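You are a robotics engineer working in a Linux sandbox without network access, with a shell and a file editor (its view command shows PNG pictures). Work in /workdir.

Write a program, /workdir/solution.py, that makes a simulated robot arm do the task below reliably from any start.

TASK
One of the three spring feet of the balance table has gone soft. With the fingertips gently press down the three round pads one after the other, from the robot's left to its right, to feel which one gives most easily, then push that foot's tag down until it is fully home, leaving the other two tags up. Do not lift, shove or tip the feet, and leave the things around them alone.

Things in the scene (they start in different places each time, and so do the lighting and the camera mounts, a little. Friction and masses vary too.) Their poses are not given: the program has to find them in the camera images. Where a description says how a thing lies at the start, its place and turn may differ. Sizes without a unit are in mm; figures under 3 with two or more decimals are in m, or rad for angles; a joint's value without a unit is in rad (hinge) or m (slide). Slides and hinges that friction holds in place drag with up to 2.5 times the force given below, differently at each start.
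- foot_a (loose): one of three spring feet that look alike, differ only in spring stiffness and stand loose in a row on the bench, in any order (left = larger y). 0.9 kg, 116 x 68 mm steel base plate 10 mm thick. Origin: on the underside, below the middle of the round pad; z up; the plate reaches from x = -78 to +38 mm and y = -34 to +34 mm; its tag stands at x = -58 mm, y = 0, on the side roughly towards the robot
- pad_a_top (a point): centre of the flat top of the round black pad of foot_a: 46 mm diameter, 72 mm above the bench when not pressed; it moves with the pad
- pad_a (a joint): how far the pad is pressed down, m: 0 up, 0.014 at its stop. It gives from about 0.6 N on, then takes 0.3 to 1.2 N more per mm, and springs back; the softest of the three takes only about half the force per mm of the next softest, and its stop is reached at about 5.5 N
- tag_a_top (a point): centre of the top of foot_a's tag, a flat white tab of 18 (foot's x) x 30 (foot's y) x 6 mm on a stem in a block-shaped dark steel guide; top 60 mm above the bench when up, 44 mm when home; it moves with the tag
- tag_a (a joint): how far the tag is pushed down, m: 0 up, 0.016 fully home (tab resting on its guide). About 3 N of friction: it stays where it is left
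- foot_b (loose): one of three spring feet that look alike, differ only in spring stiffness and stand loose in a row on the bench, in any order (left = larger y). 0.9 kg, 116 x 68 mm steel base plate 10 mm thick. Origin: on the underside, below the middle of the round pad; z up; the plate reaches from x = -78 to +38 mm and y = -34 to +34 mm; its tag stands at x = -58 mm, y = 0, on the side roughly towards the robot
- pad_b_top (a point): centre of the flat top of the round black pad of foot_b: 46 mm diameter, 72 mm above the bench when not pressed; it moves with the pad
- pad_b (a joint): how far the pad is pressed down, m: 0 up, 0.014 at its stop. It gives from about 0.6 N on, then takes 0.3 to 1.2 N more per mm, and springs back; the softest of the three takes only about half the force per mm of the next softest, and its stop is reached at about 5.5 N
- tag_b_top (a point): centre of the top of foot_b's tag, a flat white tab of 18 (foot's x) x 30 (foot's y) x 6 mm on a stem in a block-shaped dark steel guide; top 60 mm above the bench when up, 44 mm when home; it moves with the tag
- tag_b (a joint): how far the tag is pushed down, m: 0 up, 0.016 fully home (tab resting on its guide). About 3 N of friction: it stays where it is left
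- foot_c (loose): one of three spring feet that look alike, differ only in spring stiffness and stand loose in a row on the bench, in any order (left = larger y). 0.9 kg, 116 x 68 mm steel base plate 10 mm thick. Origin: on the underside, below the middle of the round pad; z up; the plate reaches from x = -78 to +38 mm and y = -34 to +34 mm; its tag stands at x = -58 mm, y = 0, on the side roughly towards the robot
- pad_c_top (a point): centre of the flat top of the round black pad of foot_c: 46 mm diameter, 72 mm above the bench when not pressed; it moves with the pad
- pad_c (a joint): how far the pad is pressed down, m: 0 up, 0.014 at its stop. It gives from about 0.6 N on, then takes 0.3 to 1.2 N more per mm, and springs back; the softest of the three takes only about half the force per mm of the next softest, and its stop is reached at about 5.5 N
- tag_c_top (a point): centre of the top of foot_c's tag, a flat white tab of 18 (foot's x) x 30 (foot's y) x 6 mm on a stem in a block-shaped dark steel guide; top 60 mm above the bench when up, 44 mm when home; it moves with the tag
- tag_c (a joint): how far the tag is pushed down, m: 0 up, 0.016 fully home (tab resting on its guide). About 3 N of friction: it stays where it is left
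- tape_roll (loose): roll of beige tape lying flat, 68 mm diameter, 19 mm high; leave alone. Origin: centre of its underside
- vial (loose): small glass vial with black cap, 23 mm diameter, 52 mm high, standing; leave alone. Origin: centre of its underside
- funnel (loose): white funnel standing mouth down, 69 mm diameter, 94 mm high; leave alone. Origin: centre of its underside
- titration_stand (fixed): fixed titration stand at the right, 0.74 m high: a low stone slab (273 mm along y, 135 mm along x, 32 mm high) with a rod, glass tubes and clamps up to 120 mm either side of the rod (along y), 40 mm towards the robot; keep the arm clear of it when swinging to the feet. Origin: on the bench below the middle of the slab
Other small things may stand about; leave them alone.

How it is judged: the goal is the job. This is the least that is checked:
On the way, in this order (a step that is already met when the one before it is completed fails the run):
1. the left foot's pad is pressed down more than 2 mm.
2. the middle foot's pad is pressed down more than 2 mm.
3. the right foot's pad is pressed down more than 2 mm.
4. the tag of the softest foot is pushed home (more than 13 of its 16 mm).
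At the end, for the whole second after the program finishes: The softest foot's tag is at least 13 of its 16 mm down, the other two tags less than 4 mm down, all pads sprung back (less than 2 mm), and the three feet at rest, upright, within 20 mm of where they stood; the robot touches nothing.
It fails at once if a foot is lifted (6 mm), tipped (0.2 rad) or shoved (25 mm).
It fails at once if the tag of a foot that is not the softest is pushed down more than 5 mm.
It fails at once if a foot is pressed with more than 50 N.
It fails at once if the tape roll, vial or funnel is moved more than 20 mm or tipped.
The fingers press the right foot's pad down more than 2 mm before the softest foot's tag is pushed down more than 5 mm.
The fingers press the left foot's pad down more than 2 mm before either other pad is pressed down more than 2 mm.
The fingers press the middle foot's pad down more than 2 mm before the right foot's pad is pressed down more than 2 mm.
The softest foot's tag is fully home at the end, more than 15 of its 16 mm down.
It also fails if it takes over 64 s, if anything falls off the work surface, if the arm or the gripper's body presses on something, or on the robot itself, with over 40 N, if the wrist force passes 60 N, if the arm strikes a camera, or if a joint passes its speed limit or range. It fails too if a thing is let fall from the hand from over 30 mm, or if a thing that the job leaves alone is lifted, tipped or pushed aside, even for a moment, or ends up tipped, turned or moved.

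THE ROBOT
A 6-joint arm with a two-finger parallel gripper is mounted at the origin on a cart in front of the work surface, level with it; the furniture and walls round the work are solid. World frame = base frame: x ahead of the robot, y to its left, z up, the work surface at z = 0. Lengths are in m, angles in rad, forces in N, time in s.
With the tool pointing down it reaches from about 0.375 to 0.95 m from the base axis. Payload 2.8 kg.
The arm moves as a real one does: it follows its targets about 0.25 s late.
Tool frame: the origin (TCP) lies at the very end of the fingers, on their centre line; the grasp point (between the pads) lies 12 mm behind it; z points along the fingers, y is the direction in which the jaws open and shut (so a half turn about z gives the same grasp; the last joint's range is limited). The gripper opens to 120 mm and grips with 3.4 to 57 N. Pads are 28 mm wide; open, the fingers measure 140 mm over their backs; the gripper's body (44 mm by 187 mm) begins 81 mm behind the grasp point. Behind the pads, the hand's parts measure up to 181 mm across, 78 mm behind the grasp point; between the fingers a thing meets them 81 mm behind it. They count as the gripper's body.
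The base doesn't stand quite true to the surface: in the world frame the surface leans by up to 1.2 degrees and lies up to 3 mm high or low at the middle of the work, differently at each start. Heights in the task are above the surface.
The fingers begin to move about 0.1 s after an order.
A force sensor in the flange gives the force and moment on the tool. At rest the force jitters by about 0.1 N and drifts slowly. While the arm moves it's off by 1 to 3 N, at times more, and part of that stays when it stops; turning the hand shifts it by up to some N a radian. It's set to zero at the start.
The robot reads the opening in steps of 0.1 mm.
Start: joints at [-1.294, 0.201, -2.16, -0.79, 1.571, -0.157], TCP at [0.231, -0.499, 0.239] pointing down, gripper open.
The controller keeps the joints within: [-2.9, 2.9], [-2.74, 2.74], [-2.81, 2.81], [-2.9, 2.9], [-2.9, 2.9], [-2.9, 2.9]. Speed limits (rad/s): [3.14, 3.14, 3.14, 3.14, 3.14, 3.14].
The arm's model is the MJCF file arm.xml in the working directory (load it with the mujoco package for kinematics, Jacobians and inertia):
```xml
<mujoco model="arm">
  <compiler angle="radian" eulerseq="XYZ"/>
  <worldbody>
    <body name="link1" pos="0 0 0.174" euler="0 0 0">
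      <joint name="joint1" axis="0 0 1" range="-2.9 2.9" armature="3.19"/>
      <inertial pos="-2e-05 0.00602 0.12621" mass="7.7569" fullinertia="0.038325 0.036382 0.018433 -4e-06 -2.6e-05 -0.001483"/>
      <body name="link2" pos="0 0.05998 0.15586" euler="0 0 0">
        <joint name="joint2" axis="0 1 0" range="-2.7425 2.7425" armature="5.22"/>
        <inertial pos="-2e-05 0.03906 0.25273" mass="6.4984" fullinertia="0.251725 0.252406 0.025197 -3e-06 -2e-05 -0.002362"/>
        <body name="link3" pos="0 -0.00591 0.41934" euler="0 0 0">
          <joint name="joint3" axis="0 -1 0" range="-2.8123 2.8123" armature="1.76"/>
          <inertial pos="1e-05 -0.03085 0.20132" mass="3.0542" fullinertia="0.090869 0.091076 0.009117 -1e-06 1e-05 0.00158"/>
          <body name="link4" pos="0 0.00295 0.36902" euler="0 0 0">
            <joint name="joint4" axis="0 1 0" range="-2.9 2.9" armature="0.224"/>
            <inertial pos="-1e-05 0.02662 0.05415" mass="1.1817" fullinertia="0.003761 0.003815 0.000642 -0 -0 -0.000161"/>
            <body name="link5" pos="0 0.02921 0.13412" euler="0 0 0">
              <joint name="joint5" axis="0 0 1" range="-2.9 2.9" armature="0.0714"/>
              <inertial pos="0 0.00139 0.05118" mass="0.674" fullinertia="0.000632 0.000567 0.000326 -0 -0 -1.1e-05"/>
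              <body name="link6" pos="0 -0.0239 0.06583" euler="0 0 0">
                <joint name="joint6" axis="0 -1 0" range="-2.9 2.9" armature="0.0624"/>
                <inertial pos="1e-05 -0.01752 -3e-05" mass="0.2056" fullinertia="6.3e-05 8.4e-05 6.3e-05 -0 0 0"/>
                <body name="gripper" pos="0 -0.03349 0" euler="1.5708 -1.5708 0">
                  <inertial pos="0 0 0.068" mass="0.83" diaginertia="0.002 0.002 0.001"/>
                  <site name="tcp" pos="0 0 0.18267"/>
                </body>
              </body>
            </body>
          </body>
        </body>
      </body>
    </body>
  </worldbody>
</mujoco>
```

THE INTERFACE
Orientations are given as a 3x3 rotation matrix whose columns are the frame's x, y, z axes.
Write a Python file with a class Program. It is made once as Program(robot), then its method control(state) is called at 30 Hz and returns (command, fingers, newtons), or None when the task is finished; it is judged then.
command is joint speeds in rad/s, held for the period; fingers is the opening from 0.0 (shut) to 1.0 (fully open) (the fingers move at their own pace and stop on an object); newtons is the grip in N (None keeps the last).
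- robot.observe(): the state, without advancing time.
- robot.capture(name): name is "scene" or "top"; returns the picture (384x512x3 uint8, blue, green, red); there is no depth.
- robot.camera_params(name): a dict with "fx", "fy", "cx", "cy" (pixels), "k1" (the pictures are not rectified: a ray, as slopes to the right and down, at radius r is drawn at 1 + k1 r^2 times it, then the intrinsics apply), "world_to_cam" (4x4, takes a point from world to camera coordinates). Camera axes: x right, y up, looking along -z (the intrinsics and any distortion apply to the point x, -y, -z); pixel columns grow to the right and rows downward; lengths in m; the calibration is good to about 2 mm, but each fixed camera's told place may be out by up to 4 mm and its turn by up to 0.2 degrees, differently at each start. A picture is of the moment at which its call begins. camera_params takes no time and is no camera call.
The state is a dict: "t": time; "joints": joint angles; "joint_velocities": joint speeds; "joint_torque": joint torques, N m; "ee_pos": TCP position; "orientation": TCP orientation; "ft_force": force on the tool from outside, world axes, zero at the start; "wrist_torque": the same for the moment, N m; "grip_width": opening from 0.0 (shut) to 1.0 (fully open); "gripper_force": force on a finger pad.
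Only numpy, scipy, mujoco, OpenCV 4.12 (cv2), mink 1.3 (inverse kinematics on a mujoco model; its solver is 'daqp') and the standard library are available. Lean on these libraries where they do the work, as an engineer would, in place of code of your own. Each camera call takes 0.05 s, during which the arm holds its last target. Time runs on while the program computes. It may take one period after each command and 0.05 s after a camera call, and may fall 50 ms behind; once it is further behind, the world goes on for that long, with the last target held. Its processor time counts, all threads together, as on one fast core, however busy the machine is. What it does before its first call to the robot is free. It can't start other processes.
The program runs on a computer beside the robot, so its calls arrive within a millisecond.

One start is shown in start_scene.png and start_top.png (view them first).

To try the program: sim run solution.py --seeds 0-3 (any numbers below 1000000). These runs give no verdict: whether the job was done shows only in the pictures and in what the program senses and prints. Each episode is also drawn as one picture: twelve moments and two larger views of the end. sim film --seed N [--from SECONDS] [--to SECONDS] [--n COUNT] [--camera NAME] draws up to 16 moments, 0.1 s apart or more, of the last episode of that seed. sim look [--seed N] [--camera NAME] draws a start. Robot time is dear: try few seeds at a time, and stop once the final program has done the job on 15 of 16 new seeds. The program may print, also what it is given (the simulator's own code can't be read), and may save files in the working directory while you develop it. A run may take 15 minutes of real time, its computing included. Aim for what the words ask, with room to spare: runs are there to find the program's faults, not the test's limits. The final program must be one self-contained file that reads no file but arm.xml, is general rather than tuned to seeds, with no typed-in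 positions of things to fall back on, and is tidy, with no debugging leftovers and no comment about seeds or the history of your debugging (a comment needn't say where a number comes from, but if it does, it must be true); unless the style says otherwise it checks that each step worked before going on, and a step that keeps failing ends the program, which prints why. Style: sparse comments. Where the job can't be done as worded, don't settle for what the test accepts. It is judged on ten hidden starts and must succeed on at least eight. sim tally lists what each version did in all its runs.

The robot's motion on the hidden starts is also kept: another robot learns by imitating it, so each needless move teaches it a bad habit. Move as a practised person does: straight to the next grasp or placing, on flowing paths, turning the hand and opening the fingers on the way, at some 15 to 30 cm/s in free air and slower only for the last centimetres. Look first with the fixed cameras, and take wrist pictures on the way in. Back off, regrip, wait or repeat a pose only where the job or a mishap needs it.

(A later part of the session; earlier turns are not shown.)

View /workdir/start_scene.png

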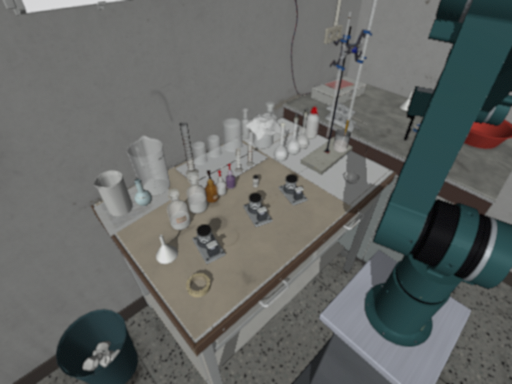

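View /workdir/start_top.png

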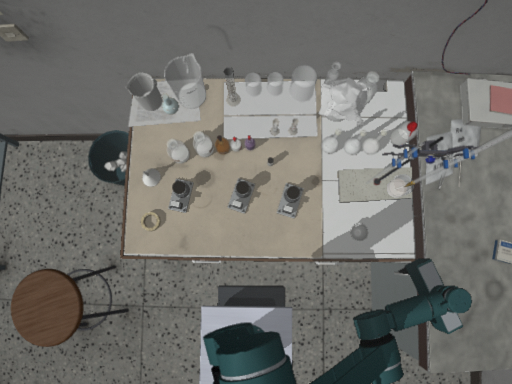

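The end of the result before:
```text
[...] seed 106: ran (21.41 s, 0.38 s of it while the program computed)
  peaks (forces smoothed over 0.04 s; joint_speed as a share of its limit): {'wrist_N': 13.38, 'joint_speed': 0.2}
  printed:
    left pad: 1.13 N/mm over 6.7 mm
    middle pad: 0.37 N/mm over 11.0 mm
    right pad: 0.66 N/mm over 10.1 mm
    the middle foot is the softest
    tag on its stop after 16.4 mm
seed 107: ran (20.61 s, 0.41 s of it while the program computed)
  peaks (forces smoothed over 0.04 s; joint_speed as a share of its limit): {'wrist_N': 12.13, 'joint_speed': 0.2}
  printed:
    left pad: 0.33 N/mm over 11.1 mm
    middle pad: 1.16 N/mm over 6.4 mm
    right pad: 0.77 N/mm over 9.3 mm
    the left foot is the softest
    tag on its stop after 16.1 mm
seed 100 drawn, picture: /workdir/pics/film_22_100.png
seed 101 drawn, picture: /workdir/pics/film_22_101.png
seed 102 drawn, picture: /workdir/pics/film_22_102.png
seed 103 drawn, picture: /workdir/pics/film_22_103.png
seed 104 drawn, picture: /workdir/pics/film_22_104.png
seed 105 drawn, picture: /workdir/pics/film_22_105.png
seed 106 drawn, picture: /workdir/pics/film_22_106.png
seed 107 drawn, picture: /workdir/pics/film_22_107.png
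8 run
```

```bash
cd /workdir; sim run solution.py --seeds 108-115 | grep -v -e printed -e drawn; python -c "
import cv2,glob,numpy as np
for nm,R in (('za',range(100,108)),('zb',range(108,116))):
    T=[]
    for s in R:
        i=cv2.imread(sorted(glob.glob(f'pics/film_*_{s}.png'))[-1])
        a=cv2.resize(i[85:165,95:205],(440,320),interpolation=cv2.INTER_CUBIC)
        b=cv2.resize(i[675+170:675+330,600+190:600+410],(440,320),interpolation=cv2.INTER_CUBIC)
        cv2.putText(a,str(s),(5,20),0,.7,(0,0,255),2); T.append(np.hstack([a,b]))
    cv2.imwrite(nm+'.png',np.vstack([np.hstack(T[k:k+2]) for k in range(0,8,2)]))
"
```

View /workdir/za.png

View /workdir/zb.png

```text
seed 108: ran (20.29 s, 0.42 s of it while the program computed)
  peaks (forces smoothed over 0.04 s; joint_speed as a share of its limit): {'wrist_N': 12.33, 'joint_speed': 0.21}
    left pad: 0.32 N/mm over 10.9 mm
    middle pad: 0.99 N/mm over 7.3 mm
    right pad: 0.72 N/mm over 10.1 mm
    the left foot is the softest
    tag on its stop after 16.3 mm
seed 109: ran (18.75 s, 0.42 s of it while the program computed)
  peaks (forces smoothed over 0.04 s; joint_speed as a share of its limit): {'wrist_N': 11.38, 'joint_speed': 0.2}
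    left pad: 1.06 N/mm over 6.9 mm
    middle pad: 0.46 N/mm over 10.9 mm
    right pad: 0.68 N/mm over 9.7 mm
    the middle foot is the softest
    tag on its stop after 16.0 mm
seed 110: ran (21.03 s, 0.4 s of it while the program computed)
  peaks (forces smoothed over 0.04 s; joint_speed as a share of its limit): {'wrist_N': 13.4, 'joint_speed': 0.21}
    left pad: 1.19 N/mm over 5.9 mm
    middle pad: 0.32 N/mm over 11.2 mm
    right pad: 0.64 N/mm over 10.6 mm
    the middle foot is the softest
    tag on its stop after 16.3 mm
seed 111: ran (19.6 s, 0.4 s of it while the program computed)
  peaks (forces smoothed over 0.04 s; joint_speed as a share of its limit): {'wrist_N': 12.71, 'joint_speed': 0.2}
    left pad: 1.07 N/mm over 5.8 mm
    middle pad: 0.38 N/mm over 11.3 mm
    right pad: 0.70 N/mm over 9.5 mm
    the middle foot is the softest
    tag on its stop after 16.0 mm
seed 112: ran (20.91 s, 0.38 s of it while the program computed)
  peaks (forces smoothed over 0.04 s; joint_speed as a share of its limit): {'wrist_N': 12.56, 'joint_speed': 0.21}
    left pad: 0.71 N/mm over 10.2 mm
    middle pad: 0.36 N/mm over 11.2 mm
    right pad: 0.96 N/mm over 6.8 mm
    the middle foot is the softest
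    tag on its stop after 16.1 mm
seed 113: ran (20.57 s, 0.37 s of it while the program computed)
  peaks (forces smoothed over 0.04 s; joint_speed as a share of its limit): {'wrist_N': 10.9, 'joint_speed': 0.21}
    left pad: 0.34 N/mm over 9.9 mm
    middle pad: 0.71 N/mm over 10.2 mm
    right pad: 1.22 N/mm over 6.0 mm
    the left foot is the softest
    tag on its stop after 16.2 mm
seed 114: ran (19.72 s, 0.45 s of it while the program computed)
  peaks (forces smoothed over 0.04 s; joint_speed as a share of its limit): {'wrist_N': 13.62, 'joint_speed': 0.19}
    left pad: 0.96 N/mm over 6.0 mm
    middle pad: 0.66 N/mm over 9.8 mm
    right pad: 0.38 N/mm over 10.7 mm
    the right foot is the softest
    tag on its stop after 16.1 mm
seed 115: ran (22.0 s, 0.33 s of it while the program computed)
  peaks (forces smoothed over 0.04 s; joint_speed as a share of its limit): {'wrist_N': 12.29, 'joint_speed': 0.2}
    left pad: 0.25 N/mm over 10.1 mm
    middle pad: 0.71 N/mm over 10.0 mm
    right pad: 1.12 N/mm over 5.7 mm
    the left foot is the softest
    tag on its stop after 16.0 mm
8 run
```

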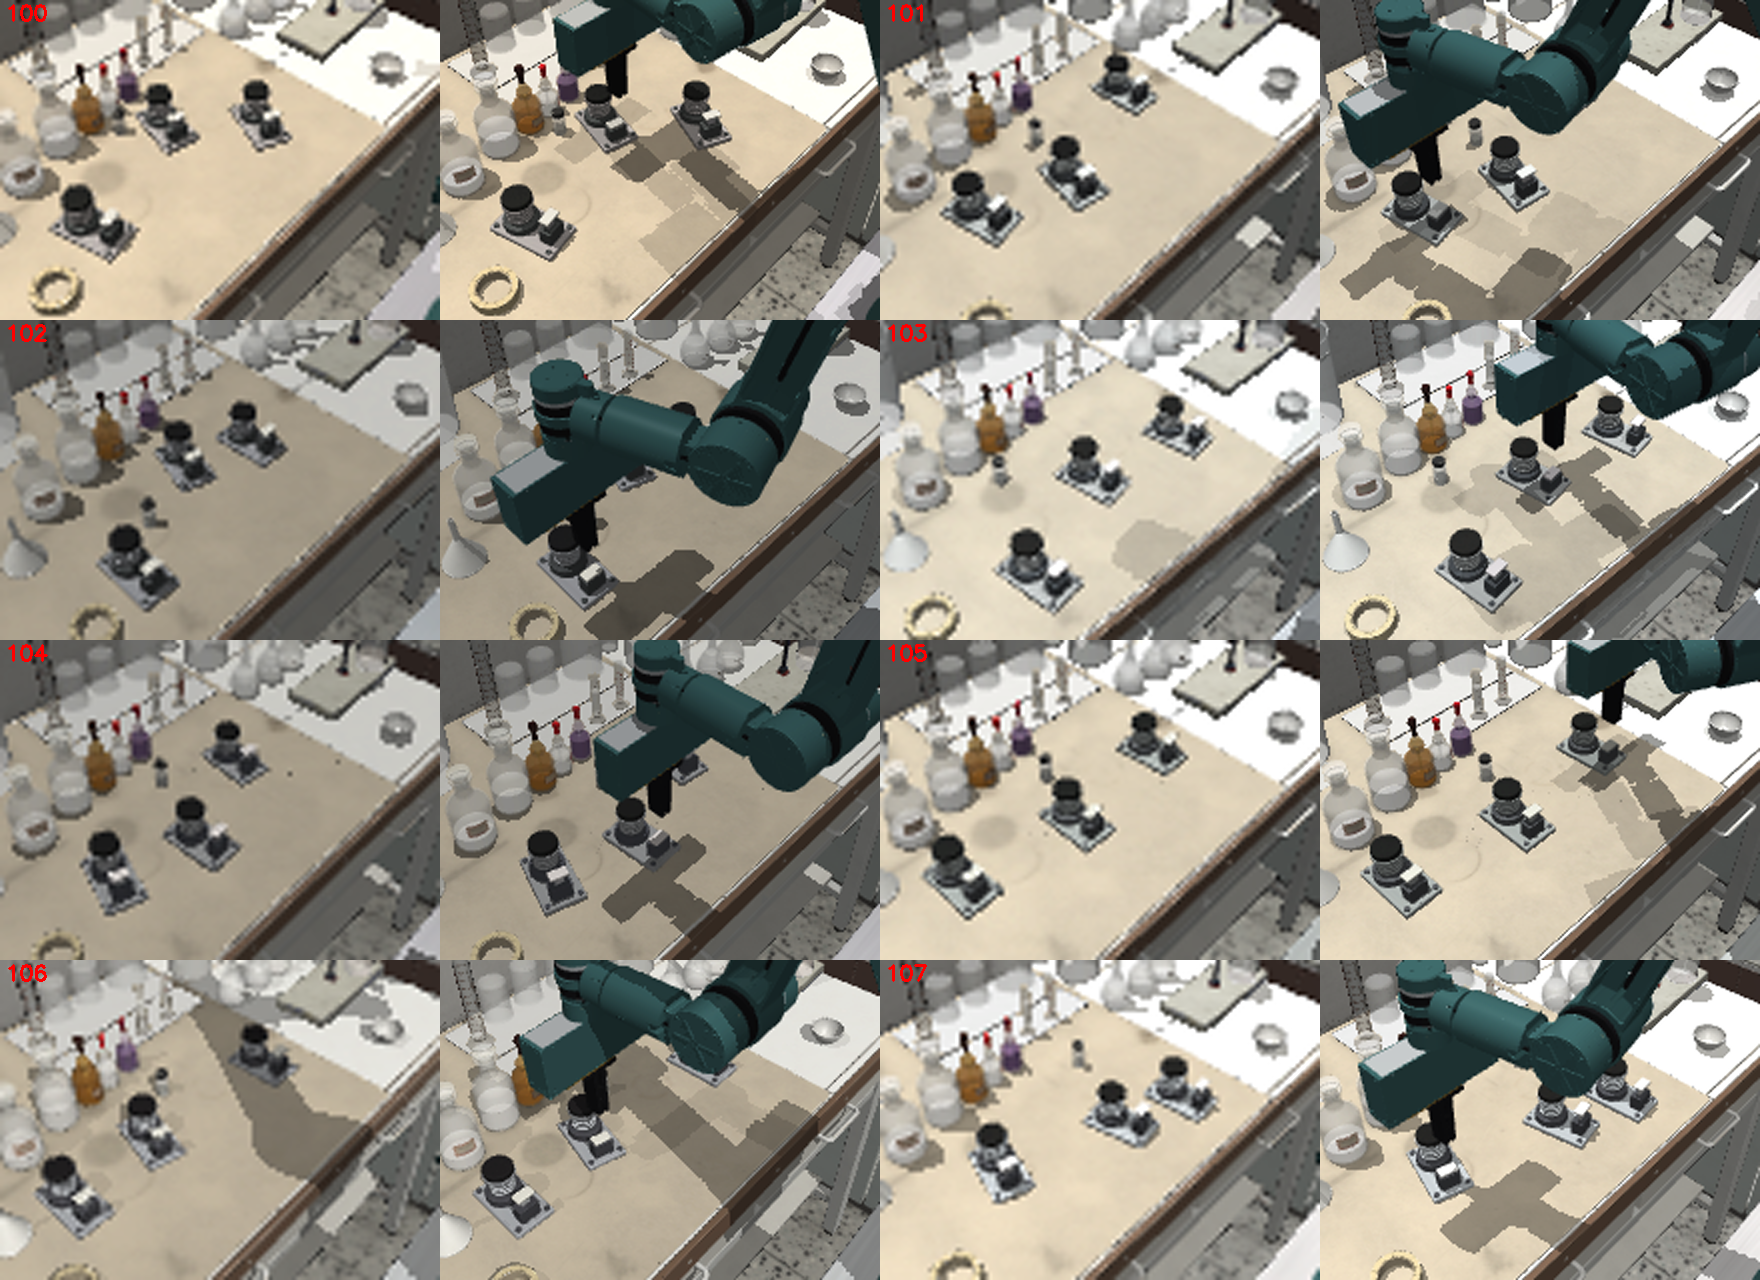

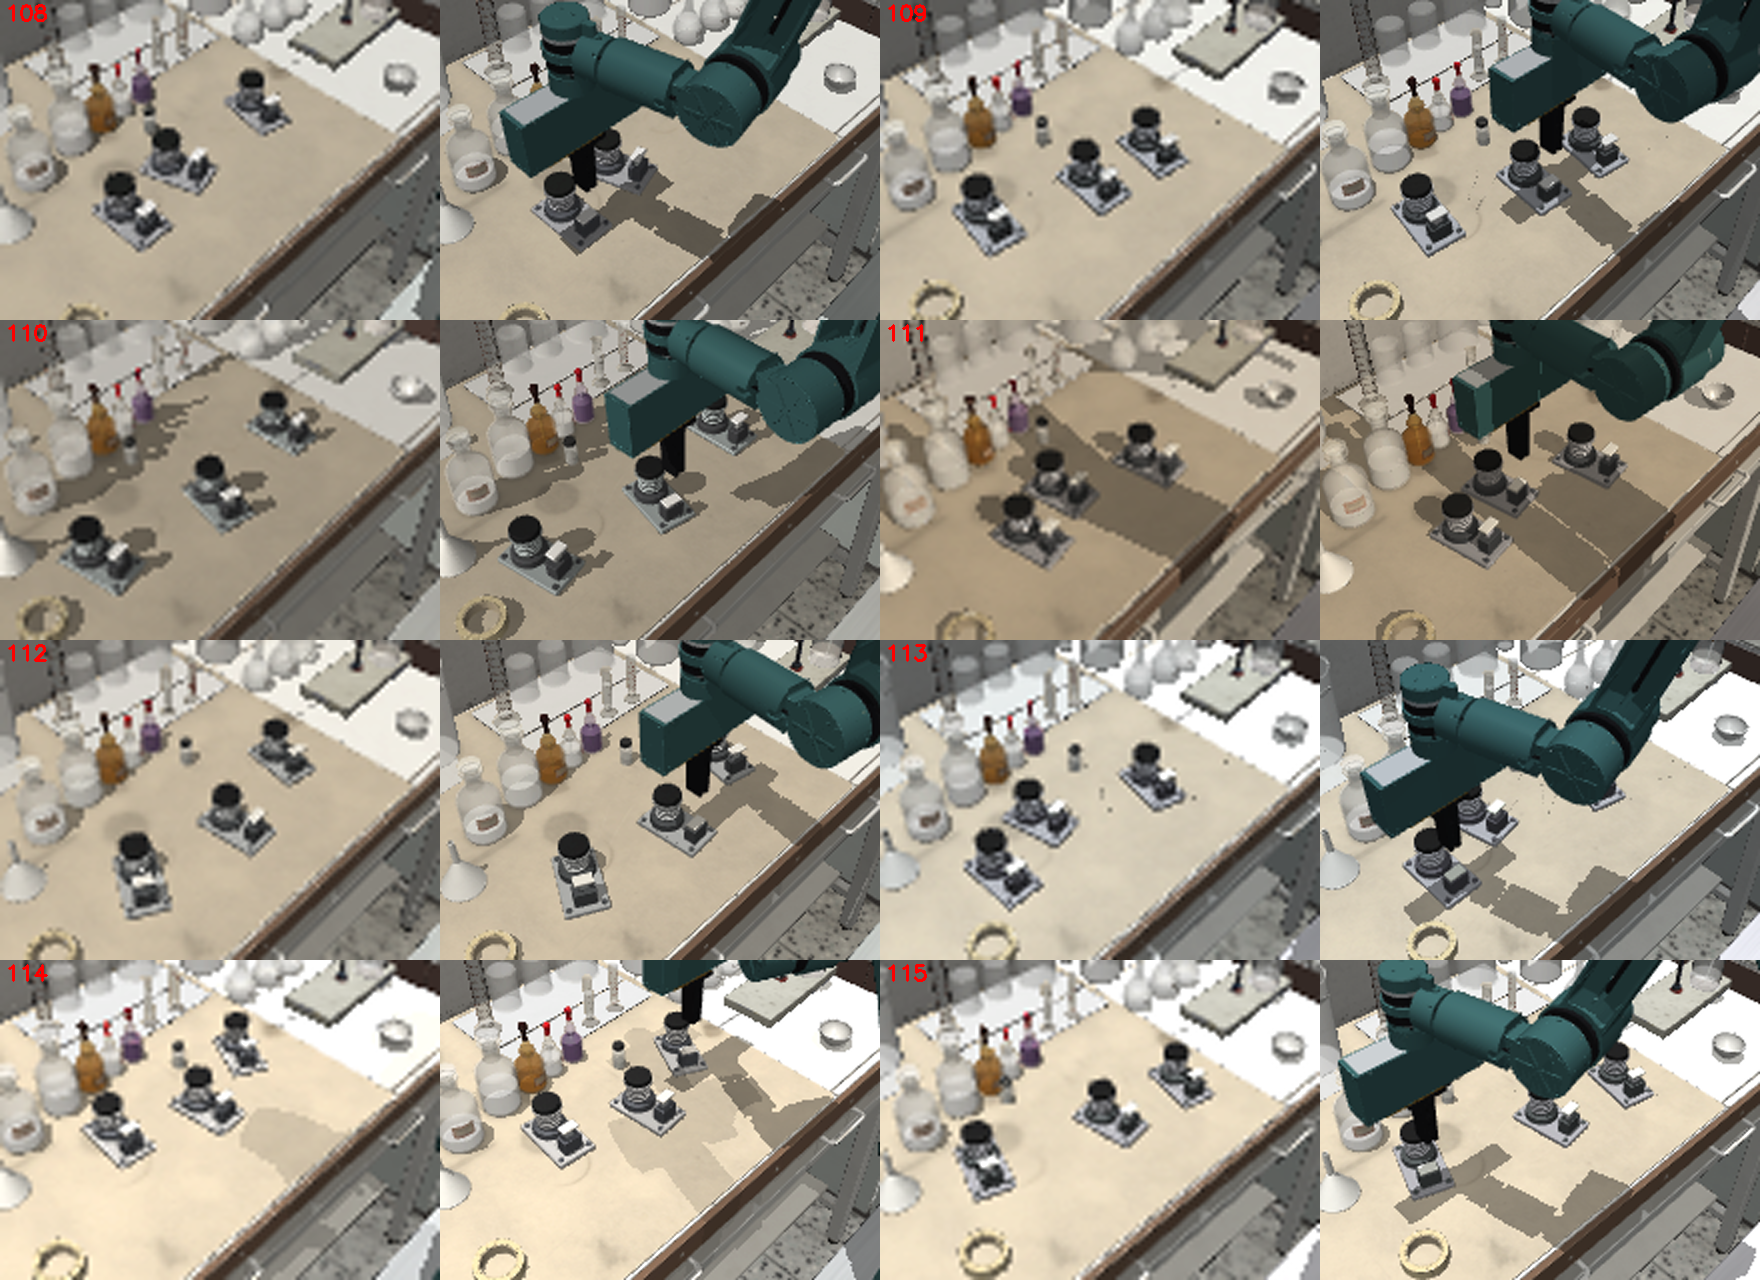

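```bash
cd /workdir; sim tally solution.py; rm -rf caps logs __pycache__ z*.png cap.py vision.py vis_part.py exp*.py tv.py an.py plot.py chk.py mc.py wrap.py dev.py; ls; sed -n '1,25p;95,400p' solution.py
```

```text
version 1, cap.py: 8 runs, on seeds 0-7; peak wrist force 1 N, highest fall 0 mm, largest shift of a thing to be left alone 0 mm
version 2, exp.py: 3 runs, on seeds 0,3,5; peak wrist force 8 N, highest fall 0 mm, largest shift of a thing to be left alone 1 mm
version 3, dev.py: 3 runs, on seeds 3,5,8; peak wrist force 15 N, highest fall 0 mm, largest shift of a thing to be left alone 4 mm
version 4, solution.py as it stands: 16 runs, on seeds 100-115; peak wrist force 15 N, highest fall 0 mm, largest shift of a thing to be left alone 3 mm
arm.xml
pics
solution.py
start_scene.png
start_top.png
"""Feels the three spring feet from left to right and pushes the softest one's tag home."""
import cv2
import mink
import mujoco
import numpy as np
from scipy.interpolate import BPoly
from scipy.ndimage import maximum_filter
from scipy.optimize import least_squares

cv2.setNumThreads(1)

PAD_TOP, PAD_RADIUS, PAD_PRELOAD = 0.072, 0.023, 0.6
TAG_X, TAG_TOP, TAG_TRAVEL = -0.058, 0.060, 0.016
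NAMES = ("left", "middle", "right")

DT, LAG = 1 / 30, 0.25
UP = np.array([0, 0, 1.0])
TRAVEL_SPEED, RELEASE_SPEED, ACCELERATION = 0.27, 0.06, 0.6
PAD_SPEED, TAG_SPEED, CREEP_SPEED = 0.012, 0.016, 0.003
PRESS_DEPTH, PRESS_FORCE, MAX_FORCE = 0.011, 8.0, 30.0
FREE_SAMPLES, CLEAR_RATIO = 8, 1.35


class Failure(Exception):
    pass
        """Best colour for each part at this pose, and what that leaves unexplained."""
        pixels, seen = patch
        shares = self.shares(pose, pixels)
        colours = np.linalg.solve(shares @ shares.T + 1e-3 * np.eye(len(shares)), shares @ seen)
        return colours, (shares.T @ colours - seen) / (seen.std() + 1)


def pad_candidates(views, count=6, step=0.003):
    """Places in reach where both cameras see a dark disc at pad height, best first."""
    x, y = np.meshgrid(np.arange(0.33, 0.95, step), np.arange(-0.6, 0.6, step), indexing="ij")
    grid = np.dstack([x, y, np.full_like(x, PAD_TOP)])
    r = np.hypot(*np.mgrid[-16:17, -16:17]) * step
    disc, ring = np.float32(r < 0.018), np.float32((r > 0.032) & (r < 0.048))
    scores = []
    for view in views:
        flat = view.sample(grid)
        inside, around = (cv2.filter2D(flat, -1, k / k.sum()) for k in (disc, ring))
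        scores.append(np.clip((around - inside) / (around + 30), 0, None))
    score = scores[0] * scores[1]
    peaks = np.argwhere((score == maximum_filter(score, 25)) & (score > 0.02))
    peaks = sorted(peaks, key=lambda p: -score[tuple(p)])[:count]
    return [grid[i, j, :2] for i, j in peaks]


def fit_foot(views, xy):
    """Fits a foot's (x, y, z, yaw) to both pictures. Returns (misfit, pose), or None if it is no foot."""
    top, scene = views
    yaws = np.arange(-1.2, 1.21, 0.15)
    patches = [v.patch(np.array([*xy, 0, 0])) for v in views]
    costs = [sum((v.match(np.array([*xy, 0, a]), p)[1] ** 2).sum() for v, p in zip(views, patches)) for a in yaws]
    start = np.array([*xy, 0, yaws[np.argmin(costs)]])
    patches = [v.patch(start) for v in views]

    # The fifth unknown is how far the two calibrations disagree; each camera is given half of it.
    sideways = np.r_[scene.params["world_to_cam"][0, :3], 0] * 0.005
    unit, origin = np.array([0.01, 0.01, 0.01, 0.2]), np.full(5, 10.0)

    def matches(x):
        d = x - origin
        pose = start + d[:4] * unit
        return top.match(pose - sideways * d[4], patches[0]), scene.match(pose + sideways * d[4], patches[1])

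    fit = least_squares(lambda x: np.concatenate([rest.ravel() for _, rest in matches(x)]), origin,
                        diff_step=1e-3, ftol=2e-3, max_nfev=10)
    for colours, _ in matches(fit.x):
        shade = dict(zip(["bench", *PARTS], colours.mean(1)))
        if shade["pad"] > 0.7 * shade["bench"] or shade["tab"] - shade["guide"] < 0.35 * shade["bench"]:
            return None
    return np.mean(fit.fun**2), start + (fit.x - origin)[:4] * unit


def find_feet(views):
    """Poses of the three feet from left to right, or None."""
    fits = [fit for xy in pad_candidates(views) if (fit := fit_foot(views, xy)) and fit[0] < 0.35]
    if len(fits) < 3:
        return None
    poses = [pose for _, pose in sorted(fits, key=lambda fit: fit[0])[:3]]
    return sorted(poses, key=lambda pose: -pose[1])


def fit_spring(samples):
    """From (height, force) samples: the height of first touch and the stiffness in N/m."""
    z, force = np.array(samples).T
    touch = np.arange(z.min() - 0.001, z[FREE_SAMPLES], 0.0001)
    depth = np.clip(touch[:, None] - z, 0, None)
    load = force - PAD_PRELOAD * np.minimum(depth / 0.0003, 1)
    depth -= depth.mean(1, keepdims=True)
    load -= load.mean(1, keepdims=True)
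    stiffness = np.clip((depth * load).sum(1) / ((depth**2).sum(1) + 1e-12), 250, 1500)
    best = ((load - stiffness[:, None] * depth) ** 2).sum(1).argmin()
    return touch[best], stiffness[best]


def pressed_enough(samples):
    """Whether the arm, which runs on for LAG, would now come to rest at the wanted depth or force."""
    z, force = np.array(samples).T
    if len(z) < 2 * FREE_SAMPLES:
        return False
    touch, stiffness = fit_spring(samples)
    load = force[-4:].mean() - force[z >= touch].mean()
    depth = touch - z[-1] + PAD_SPEED * LAG
    return load > 2.0 and depth > min(PRESS_DEPTH, (PRESS_FORCE - PAD_PRELOAD) / stiffness)


def fit_step(samples):
    """From (height, force) samples: the height at which the force steps up, and its level before and after."""
    z, force = np.array(samples).T
    i = min(range(3, len(z) - 2), key=lambda i: force[:i].var() * i + force[i:].var() * (len(z) - i))
    return (z[i - 1] + z[i]) / 2, force[:i].mean(), force[i:].mean()


class Program:
    def __init__(self, robot):
        self.robot = robot
        self.arm = mink.Configuration(mujoco.MjModel.from_xml_path("arm.xml"))
        self.task = mink.FrameTask("tcp", "site", position_cost=1.0, orientation_cost=0.3)
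        self.limits = [mink.ConfigurationLimit(self.arm.model),
                       mink.VelocityLimit(self.arm.model, {f"joint{i}": 2.0 for i in range(1, 7)})]
        self.speed = 0.0
        self.steps = self.run()

    def control(self, state):
        self.state = state
        self.height, self.force = state["ee_pos"][2], state["ft_force"][2]
        command = next(self.steps, None)
        return None if command is None else (command, 0.0, 10.0)

    def sync(self):
        """Takes the resting arm's pose as the target, which cancels any offset between the two."""
        self.arm.update(self.state["joints"])
        self.target = np.array(self.state["ee_pos"])
        self.yaw = np.arctan2(self.state["orientation"][1][0], self.state["orientation"][0][0])

    def step(self, target):
        """Joint speeds that bring the downward-pointing tool's target here in one period."""
        if self.force > MAX_FORCE and target[2] < self.target[2]:
            raise Failure(f"the fingers met {self.force:.0f} N")
        self.speed = np.linalg.norm(target - self.target) / DT
        self.target = target
        rotation = mink.SO3.from_matrix(turn(self.yaw) @ np.diag([1.0, -1, -1]))
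        self.task.set_target(mink.SE3.from_rotation_and_translation(rotation, target))
        speeds = mink.solve_ik(self.arm, [self.task], DT, "daqp", damping=1e-6, limits=self.limits)
        self.arm.integrate_inplace(speeds, DT)
        return speeds

    def descend(self, speed):
        return self.step(self.target - UP * speed * DT)

    def glide(self, points, speed, end_speed):
        """Follows a Bezier curve while turning the hand's long side along the row, clear of the glassware."""
        path = BPoly(np.array([self.target, *points])[:, None], [0, 1])(np.linspace(0, 1, 200))
        s = np.r_[0, np.cumsum(np.linalg.norm(np.diff(path, axis=0), axis=1))]
        v = np.sqrt(np.minimum(self.speed**2 + 2 * ACCELERATION * s, end_speed**2 + 2 * ACCELERATION * (s[-1] - s)))
        v = np.minimum(v, speed)
        t = np.r_[0, np.cumsum(2 * np.diff(s) / (v[1:] + v[:-1]))]
        yaw = self.yaw
        for u in np.linspace(0, 1, int(np.ceil(t[-1] / DT)) + 1)[1:]:
            self.yaw = yaw * (1 - u * u * (3 - 2 * u))
            yield self.step(np.array([np.interp(u * t[-1], t, axis) for axis in path.T]))

    def arc_to(self, point, end_speed):
        """Swings over the feet and comes straight down to the point."""
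        if self.target[2] - point[2] > 0.08:
            via = [point + UP * 0.12]
        else:
            crest = max(self.target[2], point[2]) + 0.035
            via = [np.r_[self.target[:2], crest], np.r_[point[:2], crest]]
        yield from self.glide([*via, point], TRAVEL_SPEED, end_speed)

    def look(self):
        for _ in range(3):
            feet = find_feet([View(self.robot.capture(n), self.robot.camera_params(n)) for n in ("top", "scene")])
            if feet:
                return feet
        raise Failure("three feet were not found in the pictures")

    def feel(self, pad, margin):
        """Presses a pad, starting `margin` above it. Returns its felt height and its stiffness."""
        yield from self.arc_to(pad + UP * margin, PAD_SPEED)
        for _ in range(6):
            yield self.descend(PAD_SPEED)
        samples = [(self.height, self.force)]
        while not pressed_enough(samples):
            if self.height < pad[2] - margin - PRESS_DEPTH:
                raise Failure("a pad was not felt where it was seen")
            yield self.descend(PAD_SPEED)
            samples.append((self.height, self.force))
        for _ in range(13):
            yield self.descend(0)
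            samples.append((self.height, self.force))
        touch, stiffness = fit_spring(samples)
        depth = touch - self.height
        self.sync()
        yield from self.glide([np.r_[self.target[:2], touch + 0.006]], RELEASE_SPEED, RELEASE_SPEED)
        return touch, stiffness, depth

    def feel_pad(self, i, pad, margin):
        for _ in range(2):
            touch, stiffness, depth = yield from self.feel(pad, margin)
            print(f"{NAMES[i]} pad: {stiffness / 1000:.2f} N/mm over {depth * 1000:.1f} mm")
            if depth > 0.7 * PRESS_DEPTH or (depth > 0.0035 and stiffness * depth > 0.6 * PRESS_FORCE):
                return touch, stiffness
            margin += 0.01
        raise Failure(f"the {NAMES[i]} pad does not give")

    def find_softest(self, pads):
        """Returns the softest pad's index; corrects the pads' heights by what is felt."""
        readings = [[], [], []]
        for i, pad in enumerate(pads):
            touch, stiffness = yield from self.feel_pad(i, pad, 0.012 if i else 0.018)
            pads[i:, 2] += touch - pad[2]
            readings[i].append(stiffness)
        while True:
            means = np.array([np.mean(r) for r in readings])
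            doubtful = np.flatnonzero(means < means.min() * CLEAR_RATIO)
            if len(doubtful) == 1:
                return doubtful[0]
            if max(map(len, readings)) == 3:
                raise Failure("no pad is clearly the softest")
            for i in doubtful:
                _, stiffness = yield from self.feel_pad(i, pads[i], 0.012)
                readings[i].append(stiffness)

    def push_tag(self, tag):
        yield from self.arc_to(tag + UP * 0.010, TAG_SPEED)
        samples = []
        while self.target[2] > tag[2] - 0.010:
            yield self.descend(TAG_SPEED)
            samples.append((self.height, self.force))
        touch, free, sliding = fit_step(samples)
        if sliding - free < 1.2:
            raise Failure("the tag was not felt where it was seen")

        # The arm is stiff and late, so it creeps on to the stop.
        home = touch - TAG_TRAVEL
        while self.target[2] > home + 0.0018:
            yield self.descend(TAG_SPEED)
        while self.force < sliding + 4 or touch - self.height < TAG_TRAVEL - 0.001:
            if self.target[2] < home - 0.004:
                raise Failure("the tag's stop was not felt")
            yield self.descend(CREEP_SPEED)
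        print(f"tag on its stop after {(touch - self.height) * 1000:.1f} mm")

    def run(self):
        self.sync()
        try:
            feet = self.look()
            pads = np.array([[x, y, np.clip(z, -0.006, 0.006) + PAD_TOP] for x, y, z, _ in feet])
            i = yield from self.find_softest(pads)
            print(f"the {NAMES[i]} foot is the softest")
            yield from self.push_tag(pads[i] + turn(feet[i][3]) @ [TAG_X, 0, TAG_TOP - PAD_TOP])
        except Failure as why:
            print(f"stopped: {why}")
        if self.target[2] < 0.1:
            self.speed = 0.0
            yield from self.glide([np.r_[self.target[:2], 0.11]], 0.15, 0)
            for _ in range(8):
                yield self.descend(0)
```

```bash
cd /workdir; sim tally; for s in 3 5 8; do for c in top scene; do sim film --seed $s --from 0 --to 25 --n 2 --camera $c; done; done; python -c "
import cv2,glob
for f in sorted(glob.glob('pics/part*')): print(f,cv2.imread(f).shape)"
```

```text
version 1, cap.py: 8 runs, on seeds 0-7; peak wrist force 1 N, highest fall 0 mm, largest shift of a thing to be left alone 0 mm
version 2, exp.py: 3 runs, on seeds 0,3,5; peak wrist force 8 N, highest fall 0 mm, largest shift of a thing to be left alone 1 mm
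version 3, dev.py: 3 runs, on seeds 3,5,8; peak wrist force 15 N, highest fall 0 mm, largest shift of a thing to be left alone 4 mm
version 4, solution.py as it stands: 16 runs, on seeds 100-115; peak wrist force 15 N, highest fall 0 mm, largest shift of a thing to be left alone 3 mm
picture: /workdir/pics/part_1_3.png
picture: /workdir/pics/part_2_3.png
picture: /workdir/pics/part_3_5.png
picture: /workdir/pics/part_4_5.png
picture: /workdir/pics/part_5_8.png
picture: /workdir/pics/part_6_8.png
pics/part_0_8.png (600, 1200, 3)
pics/part_1_3.png (450, 1200, 3)
pics/part_2_3.png (450, 1200, 3)
pics/part_3_5.png (450, 1200, 3)
pics/part_4_5.png (450, 1200, 3)
pics/part_5_8.png (450, 1200, 3)
pics/part_6_8.png (450, 1200, 3)
```

```bash
cd /workdir; python -c "
import cv2,glob,numpy as np
R=[]
for t,s in (('1_3','2_3'),('3_5','4_5'),('5_8','6_8')):
    row=[]
    for n,(y0,y1,x0,x1) in ((t,(110,310,130,430)),(s,(150,350,150,450))):
        i=cv2.imread(f'pics/part_{n}.png'); a=i[:,:600][y0:y1,x0:x1]; b=i[:,600:][y0:y1,x0:x1]
        d=np.clip(128+2*(b.astype(int)-a),0,255).astype('uint8')
        row.append(cv2.resize(d,None,fx=3,fy=3,interpolation=cv2.INTER_NEAREST))
    R.append(np.hstack(row))
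cv2.imwrite('/tmp/d.png',np.vstack(R))"
```

View /tmp/d.png

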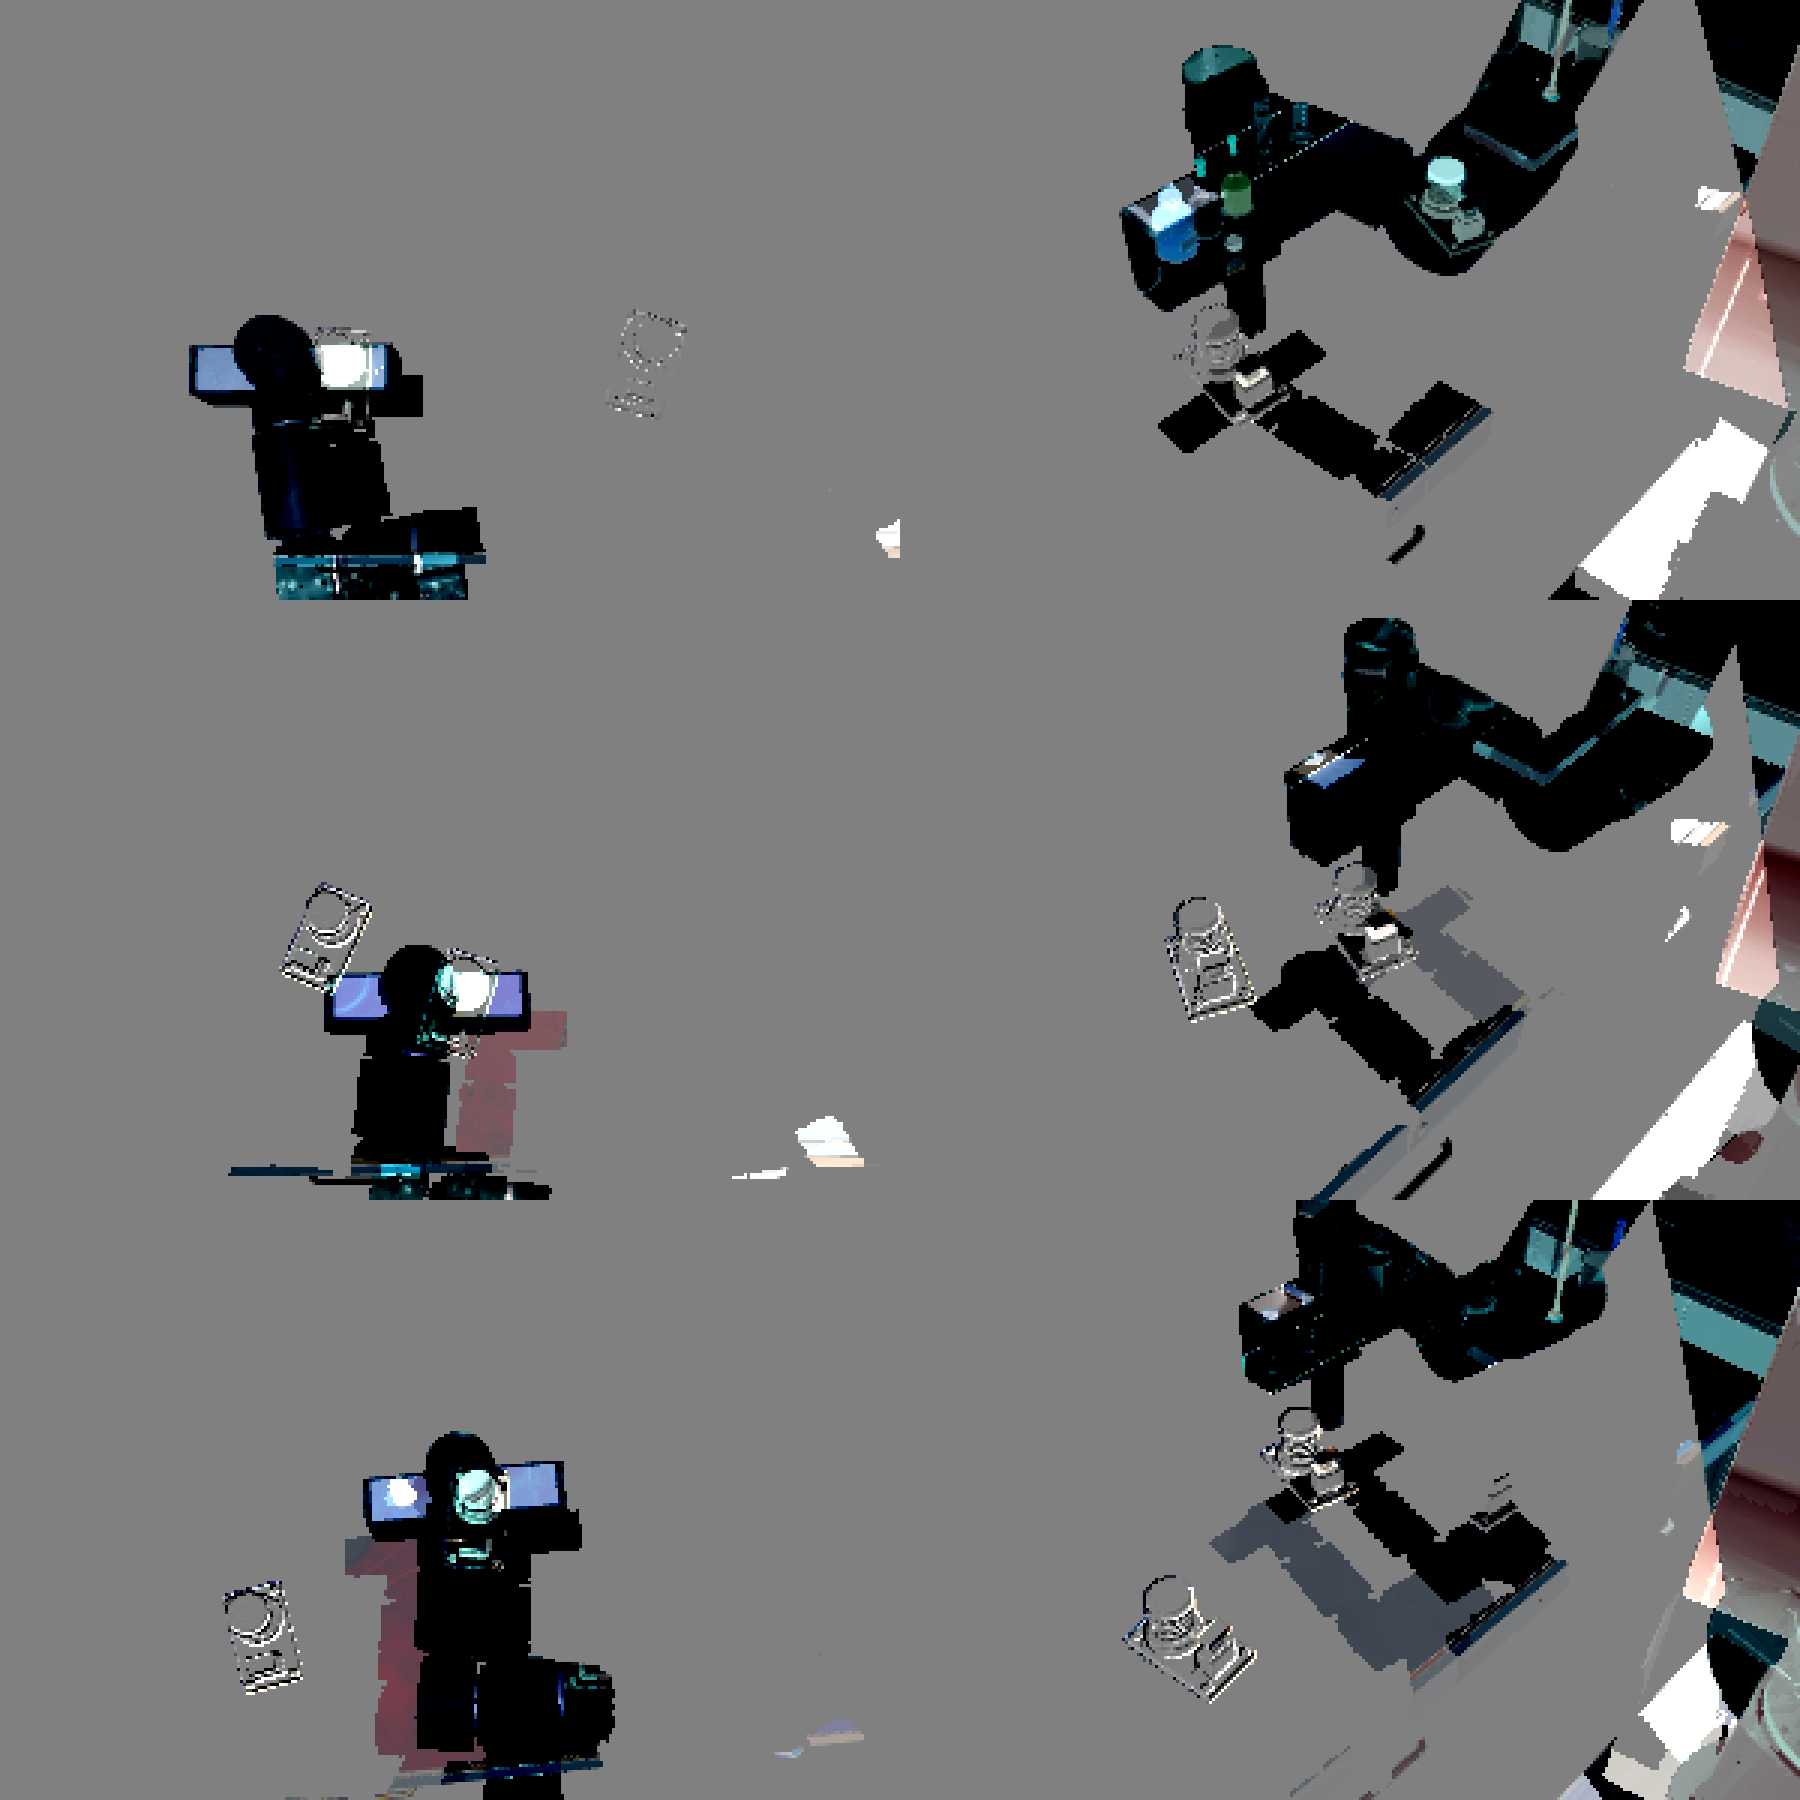

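```bash
cd /workdir; for s in $(seq 100 115); do sim film --seed $s --from 0 --to 25 --n 2 --camera top >/dev/null; done; python -c "
import cv2,glob,numpy as np
T=[]
for s in range(100,116):
    i=cv2.imread(glob.glob(f'pics/part_*_{s}.png')[0]); a=i[110:310,130:500]; b=i[110:310,730:1100]
    d=np.clip(128+2*(b.astype(int)-a),0,255).astype('uint8'); d=cv2.resize(d,None,fx=1.5,fy=1.5,interpolation=cv2.INTER_NEAREST)
    cv2.putText(d,str(s),(5,20),0,.7,(0,0,255),2); T.append(d)
T+=[T[0]*0]*2
cv2.imwrite('/tmp/d.png',np.vstack([np.hstack(T[k:k+3]) for k in range(0,18,3)]))"
```

View /tmp/d.png

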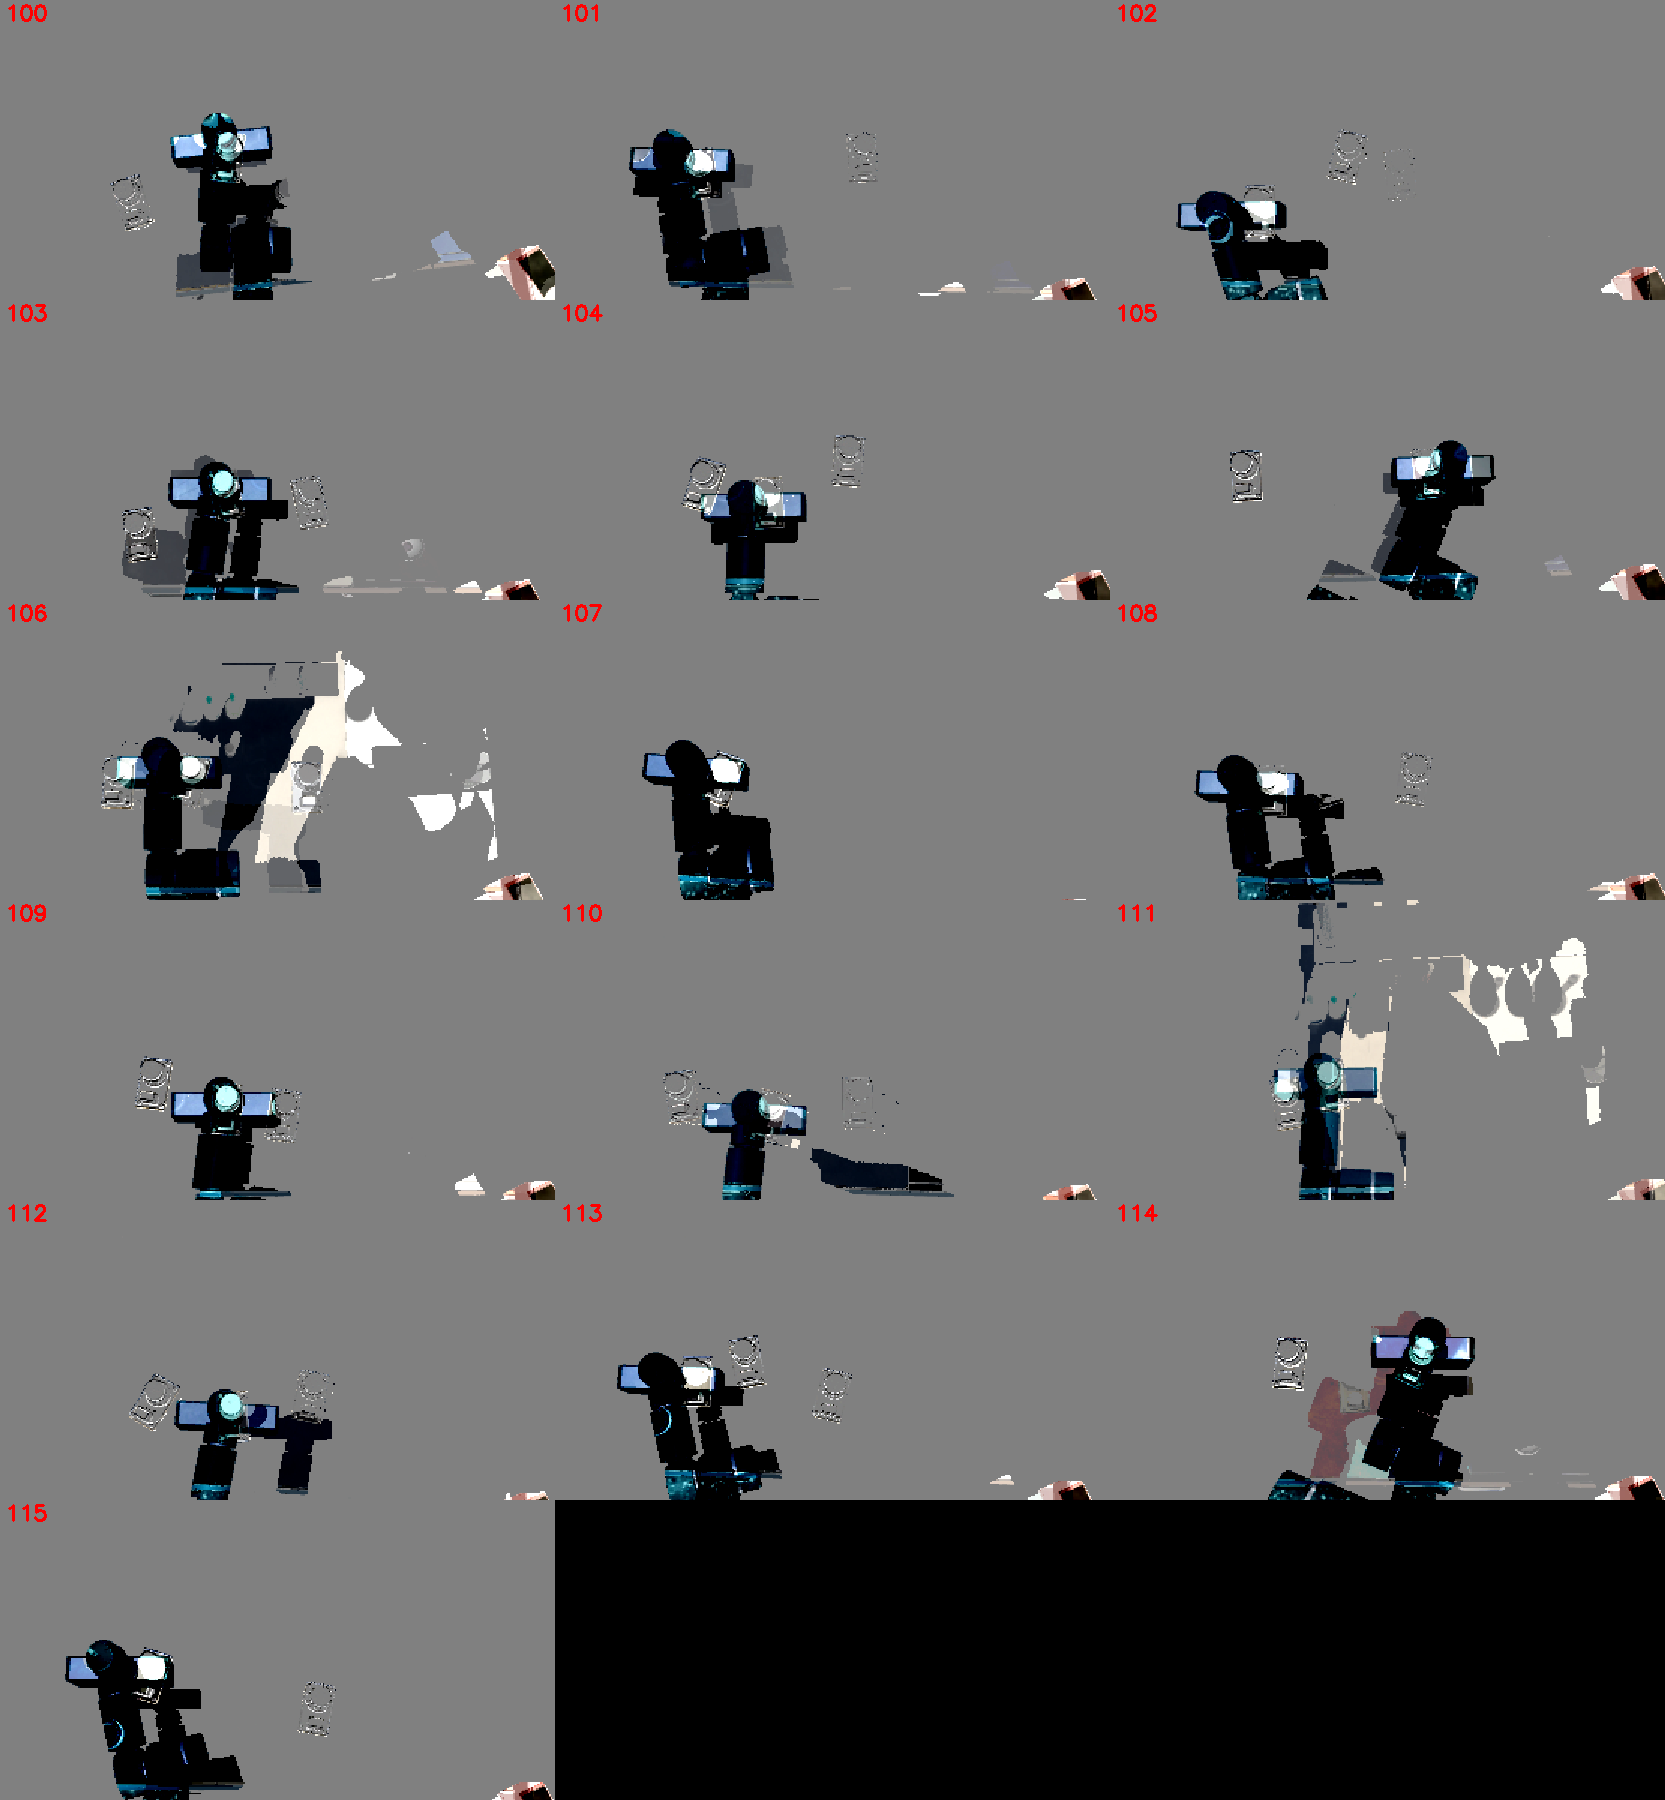

